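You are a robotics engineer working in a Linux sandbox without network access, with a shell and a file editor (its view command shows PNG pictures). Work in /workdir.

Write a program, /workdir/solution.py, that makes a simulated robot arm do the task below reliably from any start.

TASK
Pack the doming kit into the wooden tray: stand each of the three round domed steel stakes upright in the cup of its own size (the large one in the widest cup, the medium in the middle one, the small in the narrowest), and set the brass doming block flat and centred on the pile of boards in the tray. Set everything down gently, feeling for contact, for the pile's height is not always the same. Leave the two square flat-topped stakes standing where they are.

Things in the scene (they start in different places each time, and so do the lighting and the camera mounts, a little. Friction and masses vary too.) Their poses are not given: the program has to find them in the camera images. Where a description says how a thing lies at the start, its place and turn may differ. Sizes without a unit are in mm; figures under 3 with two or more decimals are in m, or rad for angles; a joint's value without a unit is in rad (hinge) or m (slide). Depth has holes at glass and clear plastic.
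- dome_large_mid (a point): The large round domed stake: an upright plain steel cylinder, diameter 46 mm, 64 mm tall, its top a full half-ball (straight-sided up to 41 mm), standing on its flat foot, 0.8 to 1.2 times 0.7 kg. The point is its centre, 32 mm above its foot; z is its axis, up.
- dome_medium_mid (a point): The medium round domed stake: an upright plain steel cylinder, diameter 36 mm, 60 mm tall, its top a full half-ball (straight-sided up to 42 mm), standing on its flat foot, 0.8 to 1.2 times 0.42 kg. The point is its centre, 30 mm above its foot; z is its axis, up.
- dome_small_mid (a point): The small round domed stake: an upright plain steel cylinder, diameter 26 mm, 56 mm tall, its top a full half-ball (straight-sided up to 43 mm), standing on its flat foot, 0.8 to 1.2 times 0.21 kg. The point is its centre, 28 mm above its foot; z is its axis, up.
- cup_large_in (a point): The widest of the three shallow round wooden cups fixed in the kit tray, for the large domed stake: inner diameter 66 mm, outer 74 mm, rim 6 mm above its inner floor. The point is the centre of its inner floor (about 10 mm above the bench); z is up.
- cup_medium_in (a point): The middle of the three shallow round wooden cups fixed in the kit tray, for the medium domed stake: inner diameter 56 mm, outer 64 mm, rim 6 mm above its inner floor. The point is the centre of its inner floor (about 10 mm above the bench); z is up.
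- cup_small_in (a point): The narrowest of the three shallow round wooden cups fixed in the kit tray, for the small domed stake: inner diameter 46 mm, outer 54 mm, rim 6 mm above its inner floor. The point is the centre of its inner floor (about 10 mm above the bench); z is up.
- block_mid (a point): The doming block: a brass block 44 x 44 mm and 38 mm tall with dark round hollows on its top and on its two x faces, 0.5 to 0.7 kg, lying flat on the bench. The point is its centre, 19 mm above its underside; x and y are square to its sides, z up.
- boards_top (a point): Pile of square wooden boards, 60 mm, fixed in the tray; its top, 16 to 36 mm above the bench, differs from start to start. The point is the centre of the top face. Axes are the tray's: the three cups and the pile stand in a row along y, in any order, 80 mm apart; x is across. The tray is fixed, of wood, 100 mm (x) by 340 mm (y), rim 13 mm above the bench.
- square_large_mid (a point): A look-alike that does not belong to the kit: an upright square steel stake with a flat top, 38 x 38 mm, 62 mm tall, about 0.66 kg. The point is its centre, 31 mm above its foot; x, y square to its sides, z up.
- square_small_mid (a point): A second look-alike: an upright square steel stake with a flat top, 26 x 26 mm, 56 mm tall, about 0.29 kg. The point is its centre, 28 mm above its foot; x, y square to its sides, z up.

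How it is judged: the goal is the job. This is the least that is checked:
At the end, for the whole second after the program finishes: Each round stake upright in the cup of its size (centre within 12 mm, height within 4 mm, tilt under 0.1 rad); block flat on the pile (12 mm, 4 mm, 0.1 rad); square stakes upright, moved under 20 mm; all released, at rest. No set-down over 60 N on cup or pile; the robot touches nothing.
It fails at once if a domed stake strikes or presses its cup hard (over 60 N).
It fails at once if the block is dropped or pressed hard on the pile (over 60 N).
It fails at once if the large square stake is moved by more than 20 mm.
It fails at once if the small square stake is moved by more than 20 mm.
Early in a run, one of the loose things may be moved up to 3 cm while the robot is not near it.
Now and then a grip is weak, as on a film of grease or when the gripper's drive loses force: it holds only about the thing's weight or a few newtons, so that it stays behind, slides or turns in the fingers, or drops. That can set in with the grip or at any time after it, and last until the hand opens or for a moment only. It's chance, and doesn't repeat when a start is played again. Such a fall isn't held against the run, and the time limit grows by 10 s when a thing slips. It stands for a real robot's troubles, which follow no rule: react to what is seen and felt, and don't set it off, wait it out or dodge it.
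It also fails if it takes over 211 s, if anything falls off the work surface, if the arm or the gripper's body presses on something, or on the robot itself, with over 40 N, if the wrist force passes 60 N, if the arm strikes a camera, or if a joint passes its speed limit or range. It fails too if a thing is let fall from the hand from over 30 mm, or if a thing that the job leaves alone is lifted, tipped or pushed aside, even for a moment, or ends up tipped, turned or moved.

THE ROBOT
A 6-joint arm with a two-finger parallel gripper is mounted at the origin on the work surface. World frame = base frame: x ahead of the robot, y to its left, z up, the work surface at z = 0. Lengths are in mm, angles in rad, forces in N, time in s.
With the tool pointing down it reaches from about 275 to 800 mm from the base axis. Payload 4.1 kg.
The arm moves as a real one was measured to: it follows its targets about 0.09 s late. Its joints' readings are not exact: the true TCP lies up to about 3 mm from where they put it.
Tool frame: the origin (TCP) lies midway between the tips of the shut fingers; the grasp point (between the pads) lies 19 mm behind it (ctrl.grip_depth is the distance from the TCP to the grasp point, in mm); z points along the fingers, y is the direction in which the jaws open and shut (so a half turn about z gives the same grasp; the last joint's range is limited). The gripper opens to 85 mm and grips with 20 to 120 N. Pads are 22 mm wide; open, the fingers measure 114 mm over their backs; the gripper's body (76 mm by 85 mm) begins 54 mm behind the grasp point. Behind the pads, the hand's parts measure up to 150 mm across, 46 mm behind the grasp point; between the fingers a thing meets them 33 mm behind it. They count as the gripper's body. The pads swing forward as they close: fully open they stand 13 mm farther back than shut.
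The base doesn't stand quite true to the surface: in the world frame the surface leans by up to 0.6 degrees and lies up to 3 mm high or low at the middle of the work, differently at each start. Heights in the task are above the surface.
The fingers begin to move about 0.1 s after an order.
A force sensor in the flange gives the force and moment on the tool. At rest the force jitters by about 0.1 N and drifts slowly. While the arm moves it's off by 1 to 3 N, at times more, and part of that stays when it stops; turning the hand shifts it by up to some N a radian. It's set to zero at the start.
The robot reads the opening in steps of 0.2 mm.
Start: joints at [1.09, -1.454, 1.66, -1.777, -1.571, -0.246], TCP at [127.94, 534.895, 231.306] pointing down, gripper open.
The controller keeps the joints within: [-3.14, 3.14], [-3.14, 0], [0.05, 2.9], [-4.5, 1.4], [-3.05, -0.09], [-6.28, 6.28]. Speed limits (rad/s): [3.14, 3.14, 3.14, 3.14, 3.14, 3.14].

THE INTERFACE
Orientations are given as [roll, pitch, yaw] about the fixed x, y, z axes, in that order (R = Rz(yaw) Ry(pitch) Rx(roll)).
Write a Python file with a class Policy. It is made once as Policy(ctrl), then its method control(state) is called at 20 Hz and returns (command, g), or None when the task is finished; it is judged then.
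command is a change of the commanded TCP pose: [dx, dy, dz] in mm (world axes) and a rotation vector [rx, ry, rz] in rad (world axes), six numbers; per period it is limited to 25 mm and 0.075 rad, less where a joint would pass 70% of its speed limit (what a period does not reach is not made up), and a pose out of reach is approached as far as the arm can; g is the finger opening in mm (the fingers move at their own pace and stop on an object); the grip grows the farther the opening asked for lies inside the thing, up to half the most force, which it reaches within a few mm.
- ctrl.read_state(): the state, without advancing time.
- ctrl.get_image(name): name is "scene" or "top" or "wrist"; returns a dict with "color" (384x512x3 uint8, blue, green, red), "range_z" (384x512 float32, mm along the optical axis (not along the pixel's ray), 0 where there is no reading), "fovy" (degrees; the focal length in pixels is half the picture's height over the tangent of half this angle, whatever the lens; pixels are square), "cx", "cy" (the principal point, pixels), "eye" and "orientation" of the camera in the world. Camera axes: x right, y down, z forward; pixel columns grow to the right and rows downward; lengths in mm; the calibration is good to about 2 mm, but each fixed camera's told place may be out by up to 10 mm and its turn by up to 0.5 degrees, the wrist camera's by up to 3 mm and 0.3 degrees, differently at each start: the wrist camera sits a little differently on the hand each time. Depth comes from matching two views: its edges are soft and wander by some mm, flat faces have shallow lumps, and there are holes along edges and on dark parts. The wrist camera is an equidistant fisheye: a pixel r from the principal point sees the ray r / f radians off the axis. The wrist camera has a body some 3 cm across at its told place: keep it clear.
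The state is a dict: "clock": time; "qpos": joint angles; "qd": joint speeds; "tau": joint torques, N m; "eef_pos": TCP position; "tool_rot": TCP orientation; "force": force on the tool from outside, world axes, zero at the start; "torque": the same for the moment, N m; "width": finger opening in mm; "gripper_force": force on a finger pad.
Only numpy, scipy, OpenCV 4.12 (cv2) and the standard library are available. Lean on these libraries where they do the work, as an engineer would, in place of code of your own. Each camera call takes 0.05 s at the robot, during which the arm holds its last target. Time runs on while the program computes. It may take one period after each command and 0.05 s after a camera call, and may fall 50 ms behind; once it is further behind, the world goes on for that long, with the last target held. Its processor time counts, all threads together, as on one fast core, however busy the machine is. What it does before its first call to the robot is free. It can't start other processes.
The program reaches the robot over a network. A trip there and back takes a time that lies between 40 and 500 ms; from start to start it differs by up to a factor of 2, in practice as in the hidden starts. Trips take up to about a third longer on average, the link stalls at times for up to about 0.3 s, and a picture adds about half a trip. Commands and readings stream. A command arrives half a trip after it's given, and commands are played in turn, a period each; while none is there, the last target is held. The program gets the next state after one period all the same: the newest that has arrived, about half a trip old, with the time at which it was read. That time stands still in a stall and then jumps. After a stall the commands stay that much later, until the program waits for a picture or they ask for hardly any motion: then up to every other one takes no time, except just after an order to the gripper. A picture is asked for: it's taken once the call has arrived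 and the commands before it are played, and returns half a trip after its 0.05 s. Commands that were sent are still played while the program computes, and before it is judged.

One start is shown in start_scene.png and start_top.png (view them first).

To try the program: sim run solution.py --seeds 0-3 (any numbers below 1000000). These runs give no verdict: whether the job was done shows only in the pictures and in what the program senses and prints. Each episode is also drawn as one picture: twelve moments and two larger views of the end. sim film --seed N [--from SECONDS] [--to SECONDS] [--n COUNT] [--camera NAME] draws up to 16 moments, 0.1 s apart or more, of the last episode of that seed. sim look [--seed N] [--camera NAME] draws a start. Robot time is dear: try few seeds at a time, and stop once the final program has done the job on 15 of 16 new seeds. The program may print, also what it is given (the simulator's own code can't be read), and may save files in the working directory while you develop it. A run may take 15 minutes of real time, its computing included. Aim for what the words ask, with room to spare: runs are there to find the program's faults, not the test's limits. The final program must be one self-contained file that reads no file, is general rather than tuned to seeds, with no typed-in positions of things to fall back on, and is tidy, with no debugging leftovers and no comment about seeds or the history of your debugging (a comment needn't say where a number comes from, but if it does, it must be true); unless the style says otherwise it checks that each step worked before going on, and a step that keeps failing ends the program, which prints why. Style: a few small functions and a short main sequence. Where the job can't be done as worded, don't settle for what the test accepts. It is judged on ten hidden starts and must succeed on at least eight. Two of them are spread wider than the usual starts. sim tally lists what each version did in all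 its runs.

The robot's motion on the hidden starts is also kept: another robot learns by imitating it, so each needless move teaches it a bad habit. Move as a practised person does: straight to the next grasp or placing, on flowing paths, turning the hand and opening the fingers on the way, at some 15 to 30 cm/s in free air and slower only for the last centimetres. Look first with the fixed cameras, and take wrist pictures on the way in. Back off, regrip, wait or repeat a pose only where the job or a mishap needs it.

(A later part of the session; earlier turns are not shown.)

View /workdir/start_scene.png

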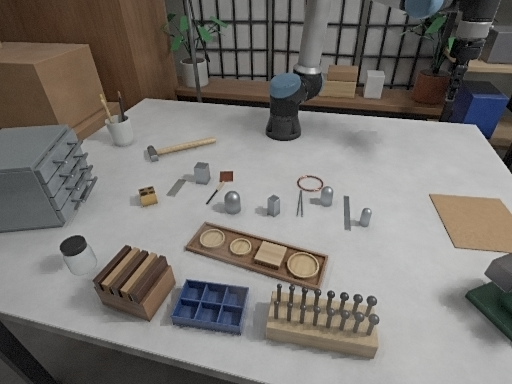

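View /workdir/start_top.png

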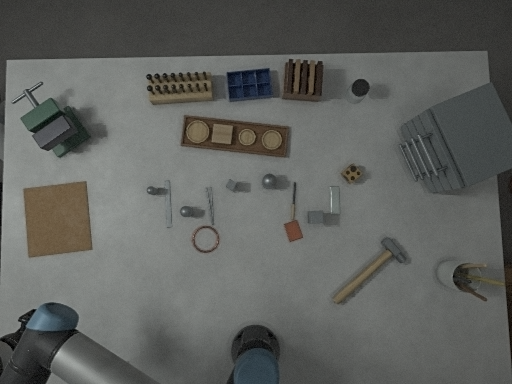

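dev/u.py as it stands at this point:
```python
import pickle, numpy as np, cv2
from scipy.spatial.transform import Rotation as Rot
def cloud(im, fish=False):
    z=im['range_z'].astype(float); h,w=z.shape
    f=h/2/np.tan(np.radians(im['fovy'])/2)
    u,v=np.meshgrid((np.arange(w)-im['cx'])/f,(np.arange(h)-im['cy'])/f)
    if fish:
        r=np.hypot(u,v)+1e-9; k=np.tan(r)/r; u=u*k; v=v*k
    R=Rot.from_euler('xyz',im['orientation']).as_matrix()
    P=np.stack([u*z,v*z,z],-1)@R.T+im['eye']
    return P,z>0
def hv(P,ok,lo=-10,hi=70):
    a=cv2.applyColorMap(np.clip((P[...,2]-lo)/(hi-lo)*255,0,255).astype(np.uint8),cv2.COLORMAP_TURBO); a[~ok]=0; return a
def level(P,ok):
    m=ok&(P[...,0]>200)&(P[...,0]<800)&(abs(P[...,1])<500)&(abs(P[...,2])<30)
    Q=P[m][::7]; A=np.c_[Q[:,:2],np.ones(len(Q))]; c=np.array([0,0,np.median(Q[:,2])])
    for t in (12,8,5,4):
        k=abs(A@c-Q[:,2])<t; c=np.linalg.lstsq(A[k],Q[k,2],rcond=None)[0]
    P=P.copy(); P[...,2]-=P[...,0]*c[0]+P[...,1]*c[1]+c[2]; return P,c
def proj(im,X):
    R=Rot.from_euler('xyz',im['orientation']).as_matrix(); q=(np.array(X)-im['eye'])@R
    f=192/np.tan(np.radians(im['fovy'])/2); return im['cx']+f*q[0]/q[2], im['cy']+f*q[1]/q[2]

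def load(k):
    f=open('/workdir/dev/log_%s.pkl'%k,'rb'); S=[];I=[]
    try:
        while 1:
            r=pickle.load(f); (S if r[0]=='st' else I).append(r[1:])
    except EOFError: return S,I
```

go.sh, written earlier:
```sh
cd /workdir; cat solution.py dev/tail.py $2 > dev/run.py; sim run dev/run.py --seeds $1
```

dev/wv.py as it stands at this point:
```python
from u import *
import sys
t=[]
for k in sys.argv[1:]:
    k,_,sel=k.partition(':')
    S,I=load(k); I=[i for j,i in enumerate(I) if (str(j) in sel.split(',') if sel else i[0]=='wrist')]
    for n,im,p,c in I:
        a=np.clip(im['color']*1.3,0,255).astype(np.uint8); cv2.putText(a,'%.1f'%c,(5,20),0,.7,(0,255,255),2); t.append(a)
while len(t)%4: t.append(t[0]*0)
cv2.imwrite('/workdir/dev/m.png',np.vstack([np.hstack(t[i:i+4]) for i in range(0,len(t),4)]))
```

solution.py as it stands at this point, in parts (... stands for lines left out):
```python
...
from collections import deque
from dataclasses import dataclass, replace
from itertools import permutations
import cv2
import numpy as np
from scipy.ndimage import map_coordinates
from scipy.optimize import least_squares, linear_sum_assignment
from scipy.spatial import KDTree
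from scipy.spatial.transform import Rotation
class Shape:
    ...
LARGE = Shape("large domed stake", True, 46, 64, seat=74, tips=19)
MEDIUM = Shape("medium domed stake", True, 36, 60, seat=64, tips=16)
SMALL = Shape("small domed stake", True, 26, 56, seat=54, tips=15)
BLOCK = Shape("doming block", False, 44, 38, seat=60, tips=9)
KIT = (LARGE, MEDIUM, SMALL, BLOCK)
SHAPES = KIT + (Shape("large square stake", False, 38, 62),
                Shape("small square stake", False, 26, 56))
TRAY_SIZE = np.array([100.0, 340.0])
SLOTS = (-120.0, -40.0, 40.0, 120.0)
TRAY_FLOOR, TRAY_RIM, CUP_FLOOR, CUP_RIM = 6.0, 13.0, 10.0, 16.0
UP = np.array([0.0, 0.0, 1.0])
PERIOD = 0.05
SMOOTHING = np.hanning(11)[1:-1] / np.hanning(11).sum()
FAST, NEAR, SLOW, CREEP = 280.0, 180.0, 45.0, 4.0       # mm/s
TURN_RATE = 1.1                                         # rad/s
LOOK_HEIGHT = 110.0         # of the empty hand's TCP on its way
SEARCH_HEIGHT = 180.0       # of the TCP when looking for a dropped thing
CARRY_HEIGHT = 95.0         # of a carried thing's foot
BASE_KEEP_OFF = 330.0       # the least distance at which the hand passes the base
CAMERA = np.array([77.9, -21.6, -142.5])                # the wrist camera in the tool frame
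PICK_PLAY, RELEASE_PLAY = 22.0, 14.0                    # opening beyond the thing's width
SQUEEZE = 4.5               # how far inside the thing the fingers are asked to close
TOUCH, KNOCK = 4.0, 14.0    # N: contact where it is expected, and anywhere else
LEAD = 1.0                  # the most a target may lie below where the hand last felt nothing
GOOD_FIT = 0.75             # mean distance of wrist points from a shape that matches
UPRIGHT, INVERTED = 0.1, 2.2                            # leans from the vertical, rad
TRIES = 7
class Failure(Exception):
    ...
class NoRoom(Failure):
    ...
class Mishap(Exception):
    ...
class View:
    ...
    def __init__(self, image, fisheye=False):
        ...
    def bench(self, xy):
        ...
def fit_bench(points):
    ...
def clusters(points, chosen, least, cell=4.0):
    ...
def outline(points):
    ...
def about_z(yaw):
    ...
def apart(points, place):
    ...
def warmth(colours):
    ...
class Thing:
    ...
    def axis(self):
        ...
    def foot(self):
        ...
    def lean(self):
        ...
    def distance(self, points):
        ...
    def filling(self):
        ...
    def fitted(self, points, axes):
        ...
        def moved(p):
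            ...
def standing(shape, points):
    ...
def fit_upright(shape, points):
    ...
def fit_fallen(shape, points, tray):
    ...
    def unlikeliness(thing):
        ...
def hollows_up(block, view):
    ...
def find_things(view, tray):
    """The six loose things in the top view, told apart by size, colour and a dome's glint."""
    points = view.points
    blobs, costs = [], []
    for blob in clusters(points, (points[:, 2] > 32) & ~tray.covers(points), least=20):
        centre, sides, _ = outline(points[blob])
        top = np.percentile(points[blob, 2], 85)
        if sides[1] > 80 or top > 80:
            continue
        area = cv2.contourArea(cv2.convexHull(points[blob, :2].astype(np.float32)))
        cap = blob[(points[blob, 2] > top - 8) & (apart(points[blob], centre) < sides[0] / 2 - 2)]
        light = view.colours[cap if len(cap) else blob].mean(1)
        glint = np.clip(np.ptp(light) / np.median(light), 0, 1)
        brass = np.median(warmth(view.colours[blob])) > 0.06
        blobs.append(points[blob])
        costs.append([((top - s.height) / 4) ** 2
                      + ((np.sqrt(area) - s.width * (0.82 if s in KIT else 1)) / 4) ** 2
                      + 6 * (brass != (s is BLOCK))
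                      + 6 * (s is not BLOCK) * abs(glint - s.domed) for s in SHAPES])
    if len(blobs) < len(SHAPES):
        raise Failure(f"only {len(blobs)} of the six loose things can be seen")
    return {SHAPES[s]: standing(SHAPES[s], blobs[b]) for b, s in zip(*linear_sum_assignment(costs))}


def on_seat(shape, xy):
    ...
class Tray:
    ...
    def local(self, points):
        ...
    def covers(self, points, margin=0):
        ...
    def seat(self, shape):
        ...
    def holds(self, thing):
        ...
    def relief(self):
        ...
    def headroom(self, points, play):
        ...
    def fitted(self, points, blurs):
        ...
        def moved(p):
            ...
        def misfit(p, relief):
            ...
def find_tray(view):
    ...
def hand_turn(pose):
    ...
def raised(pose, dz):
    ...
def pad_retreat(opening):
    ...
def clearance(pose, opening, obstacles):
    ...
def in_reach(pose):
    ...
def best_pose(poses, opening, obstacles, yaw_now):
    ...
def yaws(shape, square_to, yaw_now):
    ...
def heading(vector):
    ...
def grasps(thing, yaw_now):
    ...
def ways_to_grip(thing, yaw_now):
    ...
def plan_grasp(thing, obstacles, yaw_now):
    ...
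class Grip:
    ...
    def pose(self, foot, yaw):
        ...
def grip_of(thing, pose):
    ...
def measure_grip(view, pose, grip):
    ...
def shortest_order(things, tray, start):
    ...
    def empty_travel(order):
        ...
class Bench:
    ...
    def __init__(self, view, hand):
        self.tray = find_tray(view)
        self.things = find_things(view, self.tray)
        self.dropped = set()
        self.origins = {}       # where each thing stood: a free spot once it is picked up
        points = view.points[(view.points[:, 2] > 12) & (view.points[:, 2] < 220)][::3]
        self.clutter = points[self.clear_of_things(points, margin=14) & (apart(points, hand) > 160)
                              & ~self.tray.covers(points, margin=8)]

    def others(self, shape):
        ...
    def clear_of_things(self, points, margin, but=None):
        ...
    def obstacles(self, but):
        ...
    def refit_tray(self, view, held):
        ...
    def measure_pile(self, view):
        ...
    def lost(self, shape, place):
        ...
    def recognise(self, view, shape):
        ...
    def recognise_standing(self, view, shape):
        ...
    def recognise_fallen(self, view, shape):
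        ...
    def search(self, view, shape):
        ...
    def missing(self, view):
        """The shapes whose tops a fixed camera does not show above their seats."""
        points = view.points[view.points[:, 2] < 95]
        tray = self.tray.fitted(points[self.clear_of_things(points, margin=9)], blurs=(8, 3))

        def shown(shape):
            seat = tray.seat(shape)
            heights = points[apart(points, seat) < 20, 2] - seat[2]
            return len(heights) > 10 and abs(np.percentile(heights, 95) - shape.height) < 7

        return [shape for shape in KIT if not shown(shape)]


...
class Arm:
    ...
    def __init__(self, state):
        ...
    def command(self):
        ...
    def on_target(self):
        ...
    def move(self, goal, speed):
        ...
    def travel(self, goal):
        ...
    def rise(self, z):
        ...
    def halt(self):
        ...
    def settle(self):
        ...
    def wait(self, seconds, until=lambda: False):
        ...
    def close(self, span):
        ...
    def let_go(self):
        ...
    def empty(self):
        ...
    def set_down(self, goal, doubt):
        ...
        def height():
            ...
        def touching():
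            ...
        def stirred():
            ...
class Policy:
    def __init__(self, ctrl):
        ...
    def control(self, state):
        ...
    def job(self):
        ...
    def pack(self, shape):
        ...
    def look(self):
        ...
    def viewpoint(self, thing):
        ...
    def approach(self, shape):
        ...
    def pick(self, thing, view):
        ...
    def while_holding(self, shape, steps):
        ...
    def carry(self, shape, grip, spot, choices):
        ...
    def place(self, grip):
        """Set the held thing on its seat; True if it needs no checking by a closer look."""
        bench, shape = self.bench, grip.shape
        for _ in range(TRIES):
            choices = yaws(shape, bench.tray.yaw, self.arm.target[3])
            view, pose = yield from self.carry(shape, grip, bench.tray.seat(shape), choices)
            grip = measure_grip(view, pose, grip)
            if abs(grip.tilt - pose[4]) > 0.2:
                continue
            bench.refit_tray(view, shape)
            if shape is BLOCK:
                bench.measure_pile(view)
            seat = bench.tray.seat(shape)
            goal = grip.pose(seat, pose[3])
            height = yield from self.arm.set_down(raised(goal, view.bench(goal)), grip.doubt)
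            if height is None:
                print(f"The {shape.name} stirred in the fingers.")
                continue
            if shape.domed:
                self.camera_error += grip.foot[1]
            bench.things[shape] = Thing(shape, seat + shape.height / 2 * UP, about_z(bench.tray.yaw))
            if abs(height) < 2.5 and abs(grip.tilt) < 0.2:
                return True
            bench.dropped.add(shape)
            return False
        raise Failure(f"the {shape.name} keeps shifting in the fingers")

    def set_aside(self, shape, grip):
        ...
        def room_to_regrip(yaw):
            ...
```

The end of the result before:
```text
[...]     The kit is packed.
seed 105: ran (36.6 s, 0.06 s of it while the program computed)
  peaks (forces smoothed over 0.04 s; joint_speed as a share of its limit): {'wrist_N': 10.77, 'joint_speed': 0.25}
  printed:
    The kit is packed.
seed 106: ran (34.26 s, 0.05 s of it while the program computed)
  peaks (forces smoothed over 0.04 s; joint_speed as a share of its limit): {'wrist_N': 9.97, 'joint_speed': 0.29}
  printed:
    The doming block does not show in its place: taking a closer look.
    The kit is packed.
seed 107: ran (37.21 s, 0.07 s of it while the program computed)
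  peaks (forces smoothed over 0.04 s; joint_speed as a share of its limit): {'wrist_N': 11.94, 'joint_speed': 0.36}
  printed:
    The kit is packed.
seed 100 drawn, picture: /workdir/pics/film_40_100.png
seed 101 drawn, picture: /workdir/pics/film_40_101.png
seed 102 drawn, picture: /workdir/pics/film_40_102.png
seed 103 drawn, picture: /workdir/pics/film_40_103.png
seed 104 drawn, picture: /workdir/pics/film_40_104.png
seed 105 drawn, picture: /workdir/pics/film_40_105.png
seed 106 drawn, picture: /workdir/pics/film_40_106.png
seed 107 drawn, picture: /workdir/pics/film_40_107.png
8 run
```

```bash
cd /workdir; cat > dev/ends.py <<'E'
import cv2,sys,numpy as np
t=[]
for f in sys.argv[1:]:
    a=cv2.imread(f); s=cv2.resize(a[450+70:675-20,900+40:1200-60],(600,405),interpolation=cv2.INTER_CUBIC)
    w=cv2.resize(a[675:,:600],(540,405)); r=np.hstack([s,w]); cv2.putText(r,f[-7:-4],(5,25),0,.9,(0,255,255),2); t.append(cv2.resize(r,None,fx=.85,fy=.85))
cv2.imwrite('/workdir/dev/m.png',np.vstack([np.hstack(t[i:i+2]) for i in range(0,len(t),2)]))
E
python3 dev/ends.py pics/film_40_10?.png; sim film --seed 104 --from 3 --to 39 --n 16
```

View /workdir/dev/m.png

View /workdir/pics/film_40_106.png

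```text
picture: /workdir/pics/part_1_104.png
```

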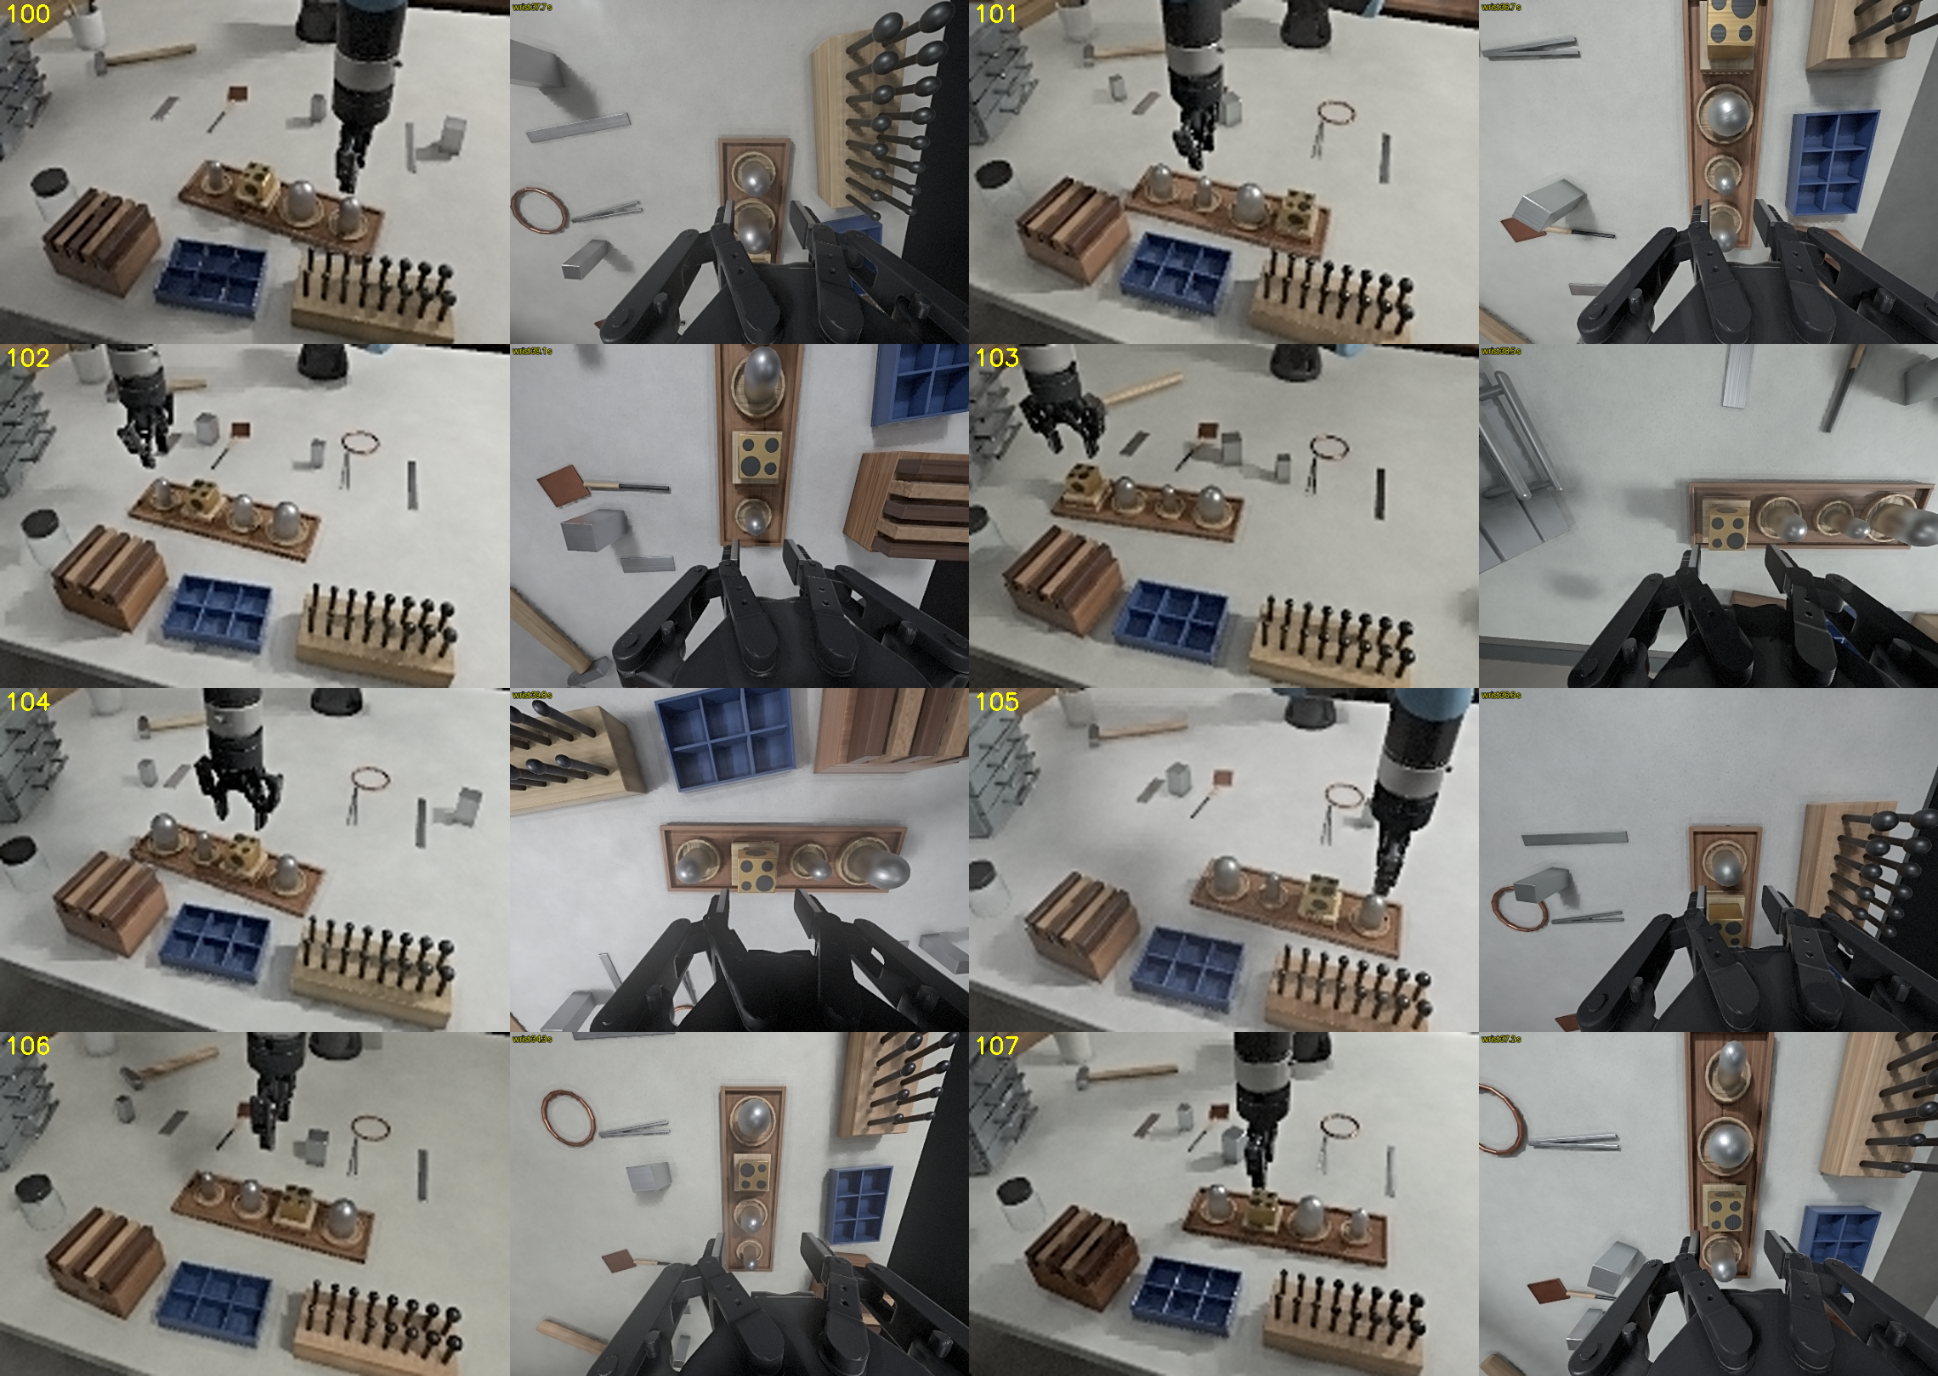

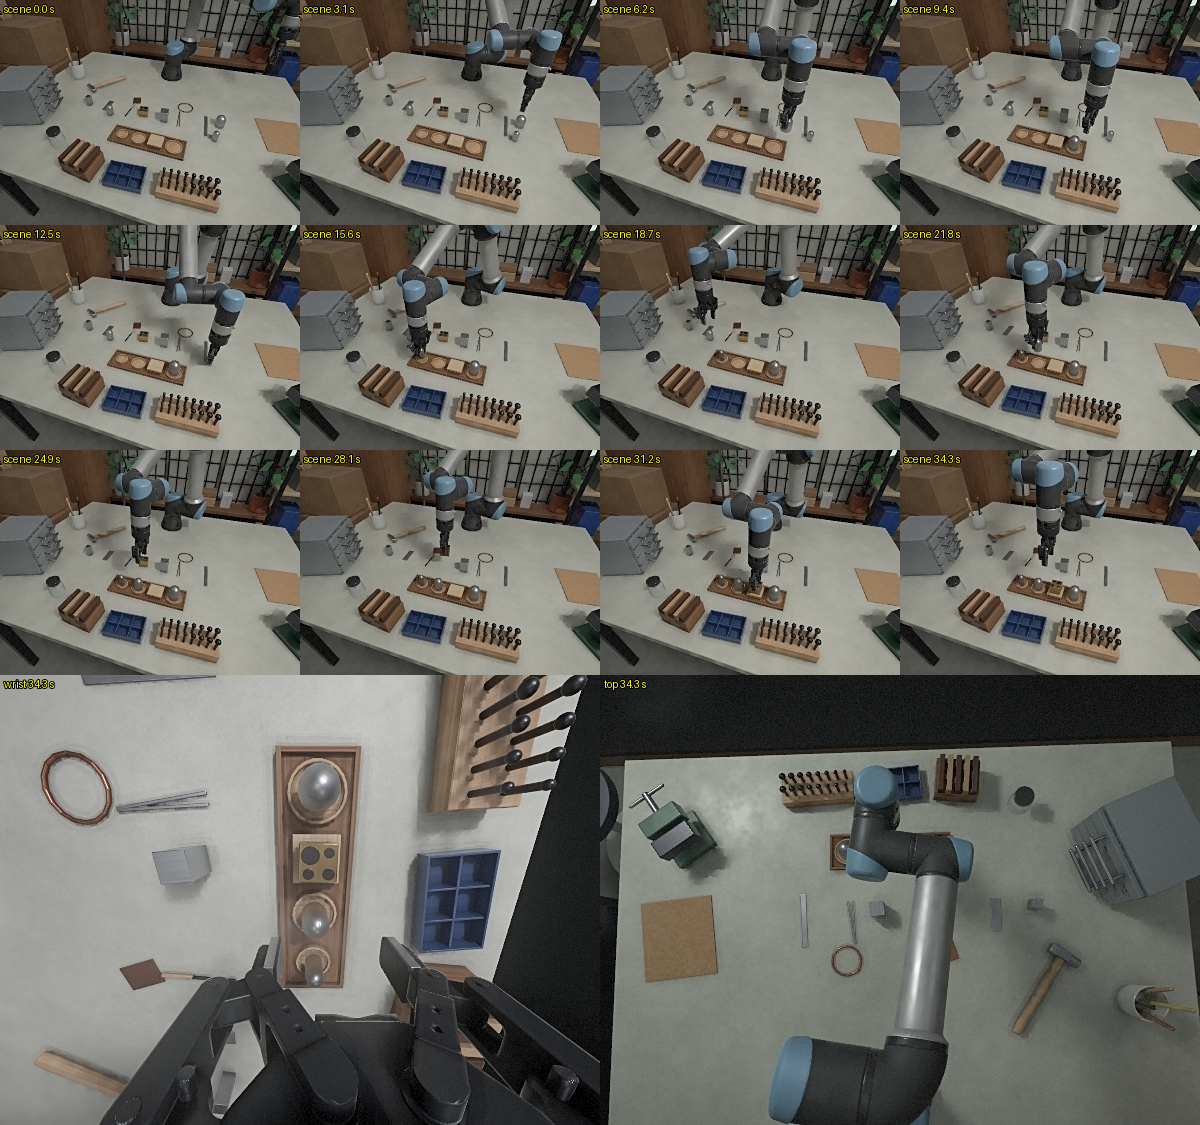

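```bash
cd /workdir; bash dev/go.sh 106 | grep -E "seed|log|The"; bash dev/go.sh 104 | grep -E "seed|log|The|touch|measure"; cat > dev/t3.py <<'E'
import sys,glob,os; sys.path.insert(0,'/workdir')
from solution import *
from u import load
np.set_printoptions(suppress=True,precision=1,linewidth=200)
for f in sorted(glob.glob('/workdir/dev/log_*.pkl'),key=os.path.getmtime)[1:]:
    k=f.split('log_')[1][:-4]
    try: S,I=load(k)
    except Exception: continue
    sc=[i for i in I if i[0]=='scene']
    if not sc: continue
    b=Bench(View(I[0][1]),np.array([128,535,231.]))
    b.tray=b.tray.fitted(View([i for i in I if i[0]=='wrist'][-1][1],True).points,(8,1.5))
    for s in KIT: b.things[s]=Thing(s,b.tray.seat(s)+s.height/2*UP,about_z(0))
    v=View(sc[0][1]); p=v.points[v.points[:,2]<95]; t=b.tray.fitted(p[b.clear_of_things(p,9)],(8,3)); o=[]
    for s in KIT:
        h=p[apart(p,t.seat(s))<s.width/2+5,2]-t.seat(s)[2]-s.height
        o.append((int(((h>-9)&(h<5)).sum()),int((h>5).sum())))
    print(k,t.centre-b.tray.centre,o,[s.name for s in b.missing(v)])
E
cd dev; python3 t3.py
```

```text
seed 106: ran (34.26 s, 0.06 s of it while the program computed)
    log 3620_343
    The doming block does not show in its place: taking a closer look.
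    The kit is packed.
seed 106 drawn, picture: /workdir/pics/film_41_106.png
seed 104: ran (37.88 s, 0.07 s of it while the program computed)
    log 4011_130
    7.66 measure_grip [ 0.28 -1.75 19.66] 0.0 0.0
    9.20 touch 0.278 0.278 -0.722 -2.695
    16.10 measure_grip [-0.33  0.28 15.04] 0.0 0.0
    18.00 touch 0.038 0.038 -0.902 3.678
    23.88 measure_grip [ 0.22 -0.03 16.17] 0.0 0.0
    25.57 touch 0.105 0.105 -0.865 2.141
    33.45 measure_grip [ 0.56 -0.    9.26] 0.0 0.0
    34.92 touch 0.293 0.293 -0.707 0.393
    The kit is packed.
seed 104 drawn, picture: /workdir/pics/film_42_104.png
3512_233 [-7.1  1.8] [(91, 0), (92, 0), (64, 4), (260, 0)] []
3700_136 [-5.5 -0.8] [(98, 0), (73, 0), (48, 0), (296, 0)] []
4071_186 [ 1.7 -1.1] [(84, 2), (68, 0), (34, 0), (204, 0)] []
3733_19 [ 1.2 -7.6] [(109, 5), (58, 0), (43, 0), (255, 0)] []
3992_41 [ 4.8 -5.9] [(95, 0), (67, 0), (39, 0), (224, 0)] []
3842_24 [-9.5  2.5] [(116, 3), (66, 0), (50, 0), (249, 0)] []
4085_201 [1.2 4.9] [(101, 0), (66, 0), (37, 0), (238, 0)] []
3881_42 [-1.1  1.5] [(94, 0), (59, 0), (33, 5), (208, 0)] []
3726_94 [2.6 2.5] [(126, 0), (67, 0), (46, 0), (281, 0)] []
3620_343 [-1.5 -5.5] [(98, 0), (67, 0), (36, 0), (212, 17)] ['doming block']
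4011_130 [-1.6  0.4] [(66, 0), (75, 0), (36, 0), (249, 0)] []
```

```bash
cd /workdir; python3 - <<'E'
s=open('solution.py').read()
def rep(a,b):
    global s
    assert s.count(a)==1,(s.count(a),a); s=s.replace(a,b)
rep('''            heights = points[apart(points, seat) < 20, 2] - seat[2]
            return len(heights) > 10 and abs(np.percentile(heights, 95) - shape.height) < 7
''','''            depths = seat[2] + shape.height - points[apart(points, seat) < shape.width / 2 + 5, 2]
            return np.count_nonzero((depths > -5) & (depths < 9)) >= 15
''')
rep('''        points = view.points[view.points[:, 2] < 95]
        tray = self.tray.fitted(''','''        points = view.points
        tray = self.tray.fitted(''')
rep('''            bench.things[shape] = Thing(shape, seat + shape.height / 2 * UP, about_z(bench.tray.yaw))
''','''            centre = seat + shape.height / 2 * UP
            bench.things[shape] = Thing(shape, centre, about_z(bench.tray.yaw))
''')
open('solution.py','w').write(s)
E
(cd dev; python3 t3.py | cut -c1-10,60-); sim run solution.py --seeds 200-215 | grep -v drawn | grep -v printed: | sed 's/(forces.*limit)//'
```

```text
3512_233 [[]
3700_136 [[]
4071_186 [[]
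3733_19 [ []
3992_41 [ ]
3842_24 [-[]
4085_201 []
3881_42 [-]
3726_94 [2
3620_343 [ []
4011_130 [[]
seed 200: ran (35.18 s, 0.12 s of it while the program computed)
  peaks : {'wrist_N': 15.45, 'joint_speed': 0.25}
    The kit is packed.
seed 201: ran (34.65 s, 0.07 s of it while the program computed)
  peaks : {'wrist_N': 12.79, 'joint_speed': 0.38}
    The kit is packed.
seed 202: ran (34.37 s, 0.08 s of it while the program computed)
  peaks : {'wrist_N': 14.24, 'joint_speed': 0.31}
    The kit is packed.
seed 203: ran (39.12 s, 0.08 s of it while the program computed)
  peaks : {'wrist_N': 9.56, 'joint_speed': 0.25}
    The kit is packed.
seed 204: ran (44.59 s, 0.32 s of it while the program computed)
  peaks : {'wrist_N': 10.97, 'joint_speed': 0.44}
    The medium domed stake slipped from the hand.
    The medium domed stake slipped from the hand.
    The kit is packed.
seed 205: ran (36.13 s, 0.07 s of it while the program computed)
  peaks : {'wrist_N': 13.71, 'joint_speed': 0.26}
    The kit is packed.
seed 206: ran (35.95 s, 0.06 s of it while the program computed)
  peaks : {'wrist_N': 10.46, 'joint_speed': 0.34}
    The kit is packed.
seed 207: ran (36.88 s, 0.06 s of it while the program computed)
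  peaks : {'wrist_N': 11.58, 'joint_speed': 0.25}
    The kit is packed.
seed 208: ran (34.2 s, 0.06 s of it while the program computed)
  peaks : {'wrist_N': 11.11, 'joint_speed': 0.32}
    The kit is packed.
seed 209: ran (36.03 s, 0.14 s of it while the program computed)
  peaks : {'wrist_N': 15.57, 'joint_speed': 0.31}
    The kit is packed.
seed 210: ran (34.93 s, 0.07 s of it while the program computed)
  peaks : {'wrist_N': 11.96, 'joint_speed': 0.28}
    The kit is packed.
seed 211: ran (46.69 s, 0.12 s of it while the program computed)
  peaks : {'wrist_N': 12.31, 'joint_speed': 0.27}
    The small domed stake slipped from the hand.
    The small domed stake is not where expected: looking from above.
    The kit is packed.
seed 212: ran (35.33 s, 0.07 s of it while the program computed)
  peaks : {'wrist_N': 11.44, 'joint_speed': 0.27}
    The kit is packed.
seed 213: ran (32.83 s, 0.06 s of it while the program computed)
  peaks : {'wrist_N': 11.9, 'joint_speed': 0.39}
    The kit is packed.
seed 214: ran (41.88 s, 0.06 s of it while the program computed)
  peaks : {'wrist_N': 12.41, 'joint_speed': 0.34}
    The doming block slipped from the hand.
    The kit is packed.
seed 215: ran (33.92 s, 0.1 s of it while the program computed)
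  peaks : {'wrist_N': 15.19, 'joint_speed': 0.43}
    The kit is packed.
16 run
```

```bash
cd /workdir; python3 dev/ends.py $(ls pics/film_*_20[0-7].png); cp dev/m.png dev/m1.png; python3 dev/ends.py $(ls pics/film_*_20[89].png pics/film_*_21[0-5].png); cp pics/film_*_211.png dev/f211.png; sim tally | tail -4
```

View /workdir/dev/m1.png

View /workdir/dev/m.png

View /workdir/dev/f211.png

```text
version 13, dev/run.py: 1 runs, on seeds 13; peak wrist force 70 N, highest fall 58 mm, largest shift of a thing to be left alone 0 mm
version 14, solution.py: 8 runs, on seeds 100-107; peak wrist force 14 N, highest fall 0 mm, largest shift of a thing to be left alone 0 mm
version 15, dev/run.py: 2 runs, on seeds 104,106; peak wrist force 14 N, highest fall 0 mm, largest shift of a thing to be left alone 0 mm
version 16, solution.py as it stands: 16 runs, on seeds 200-215; peak wrist force 16 N, highest fall 14 mm, largest shift of a thing to be left alone 0 mm
```

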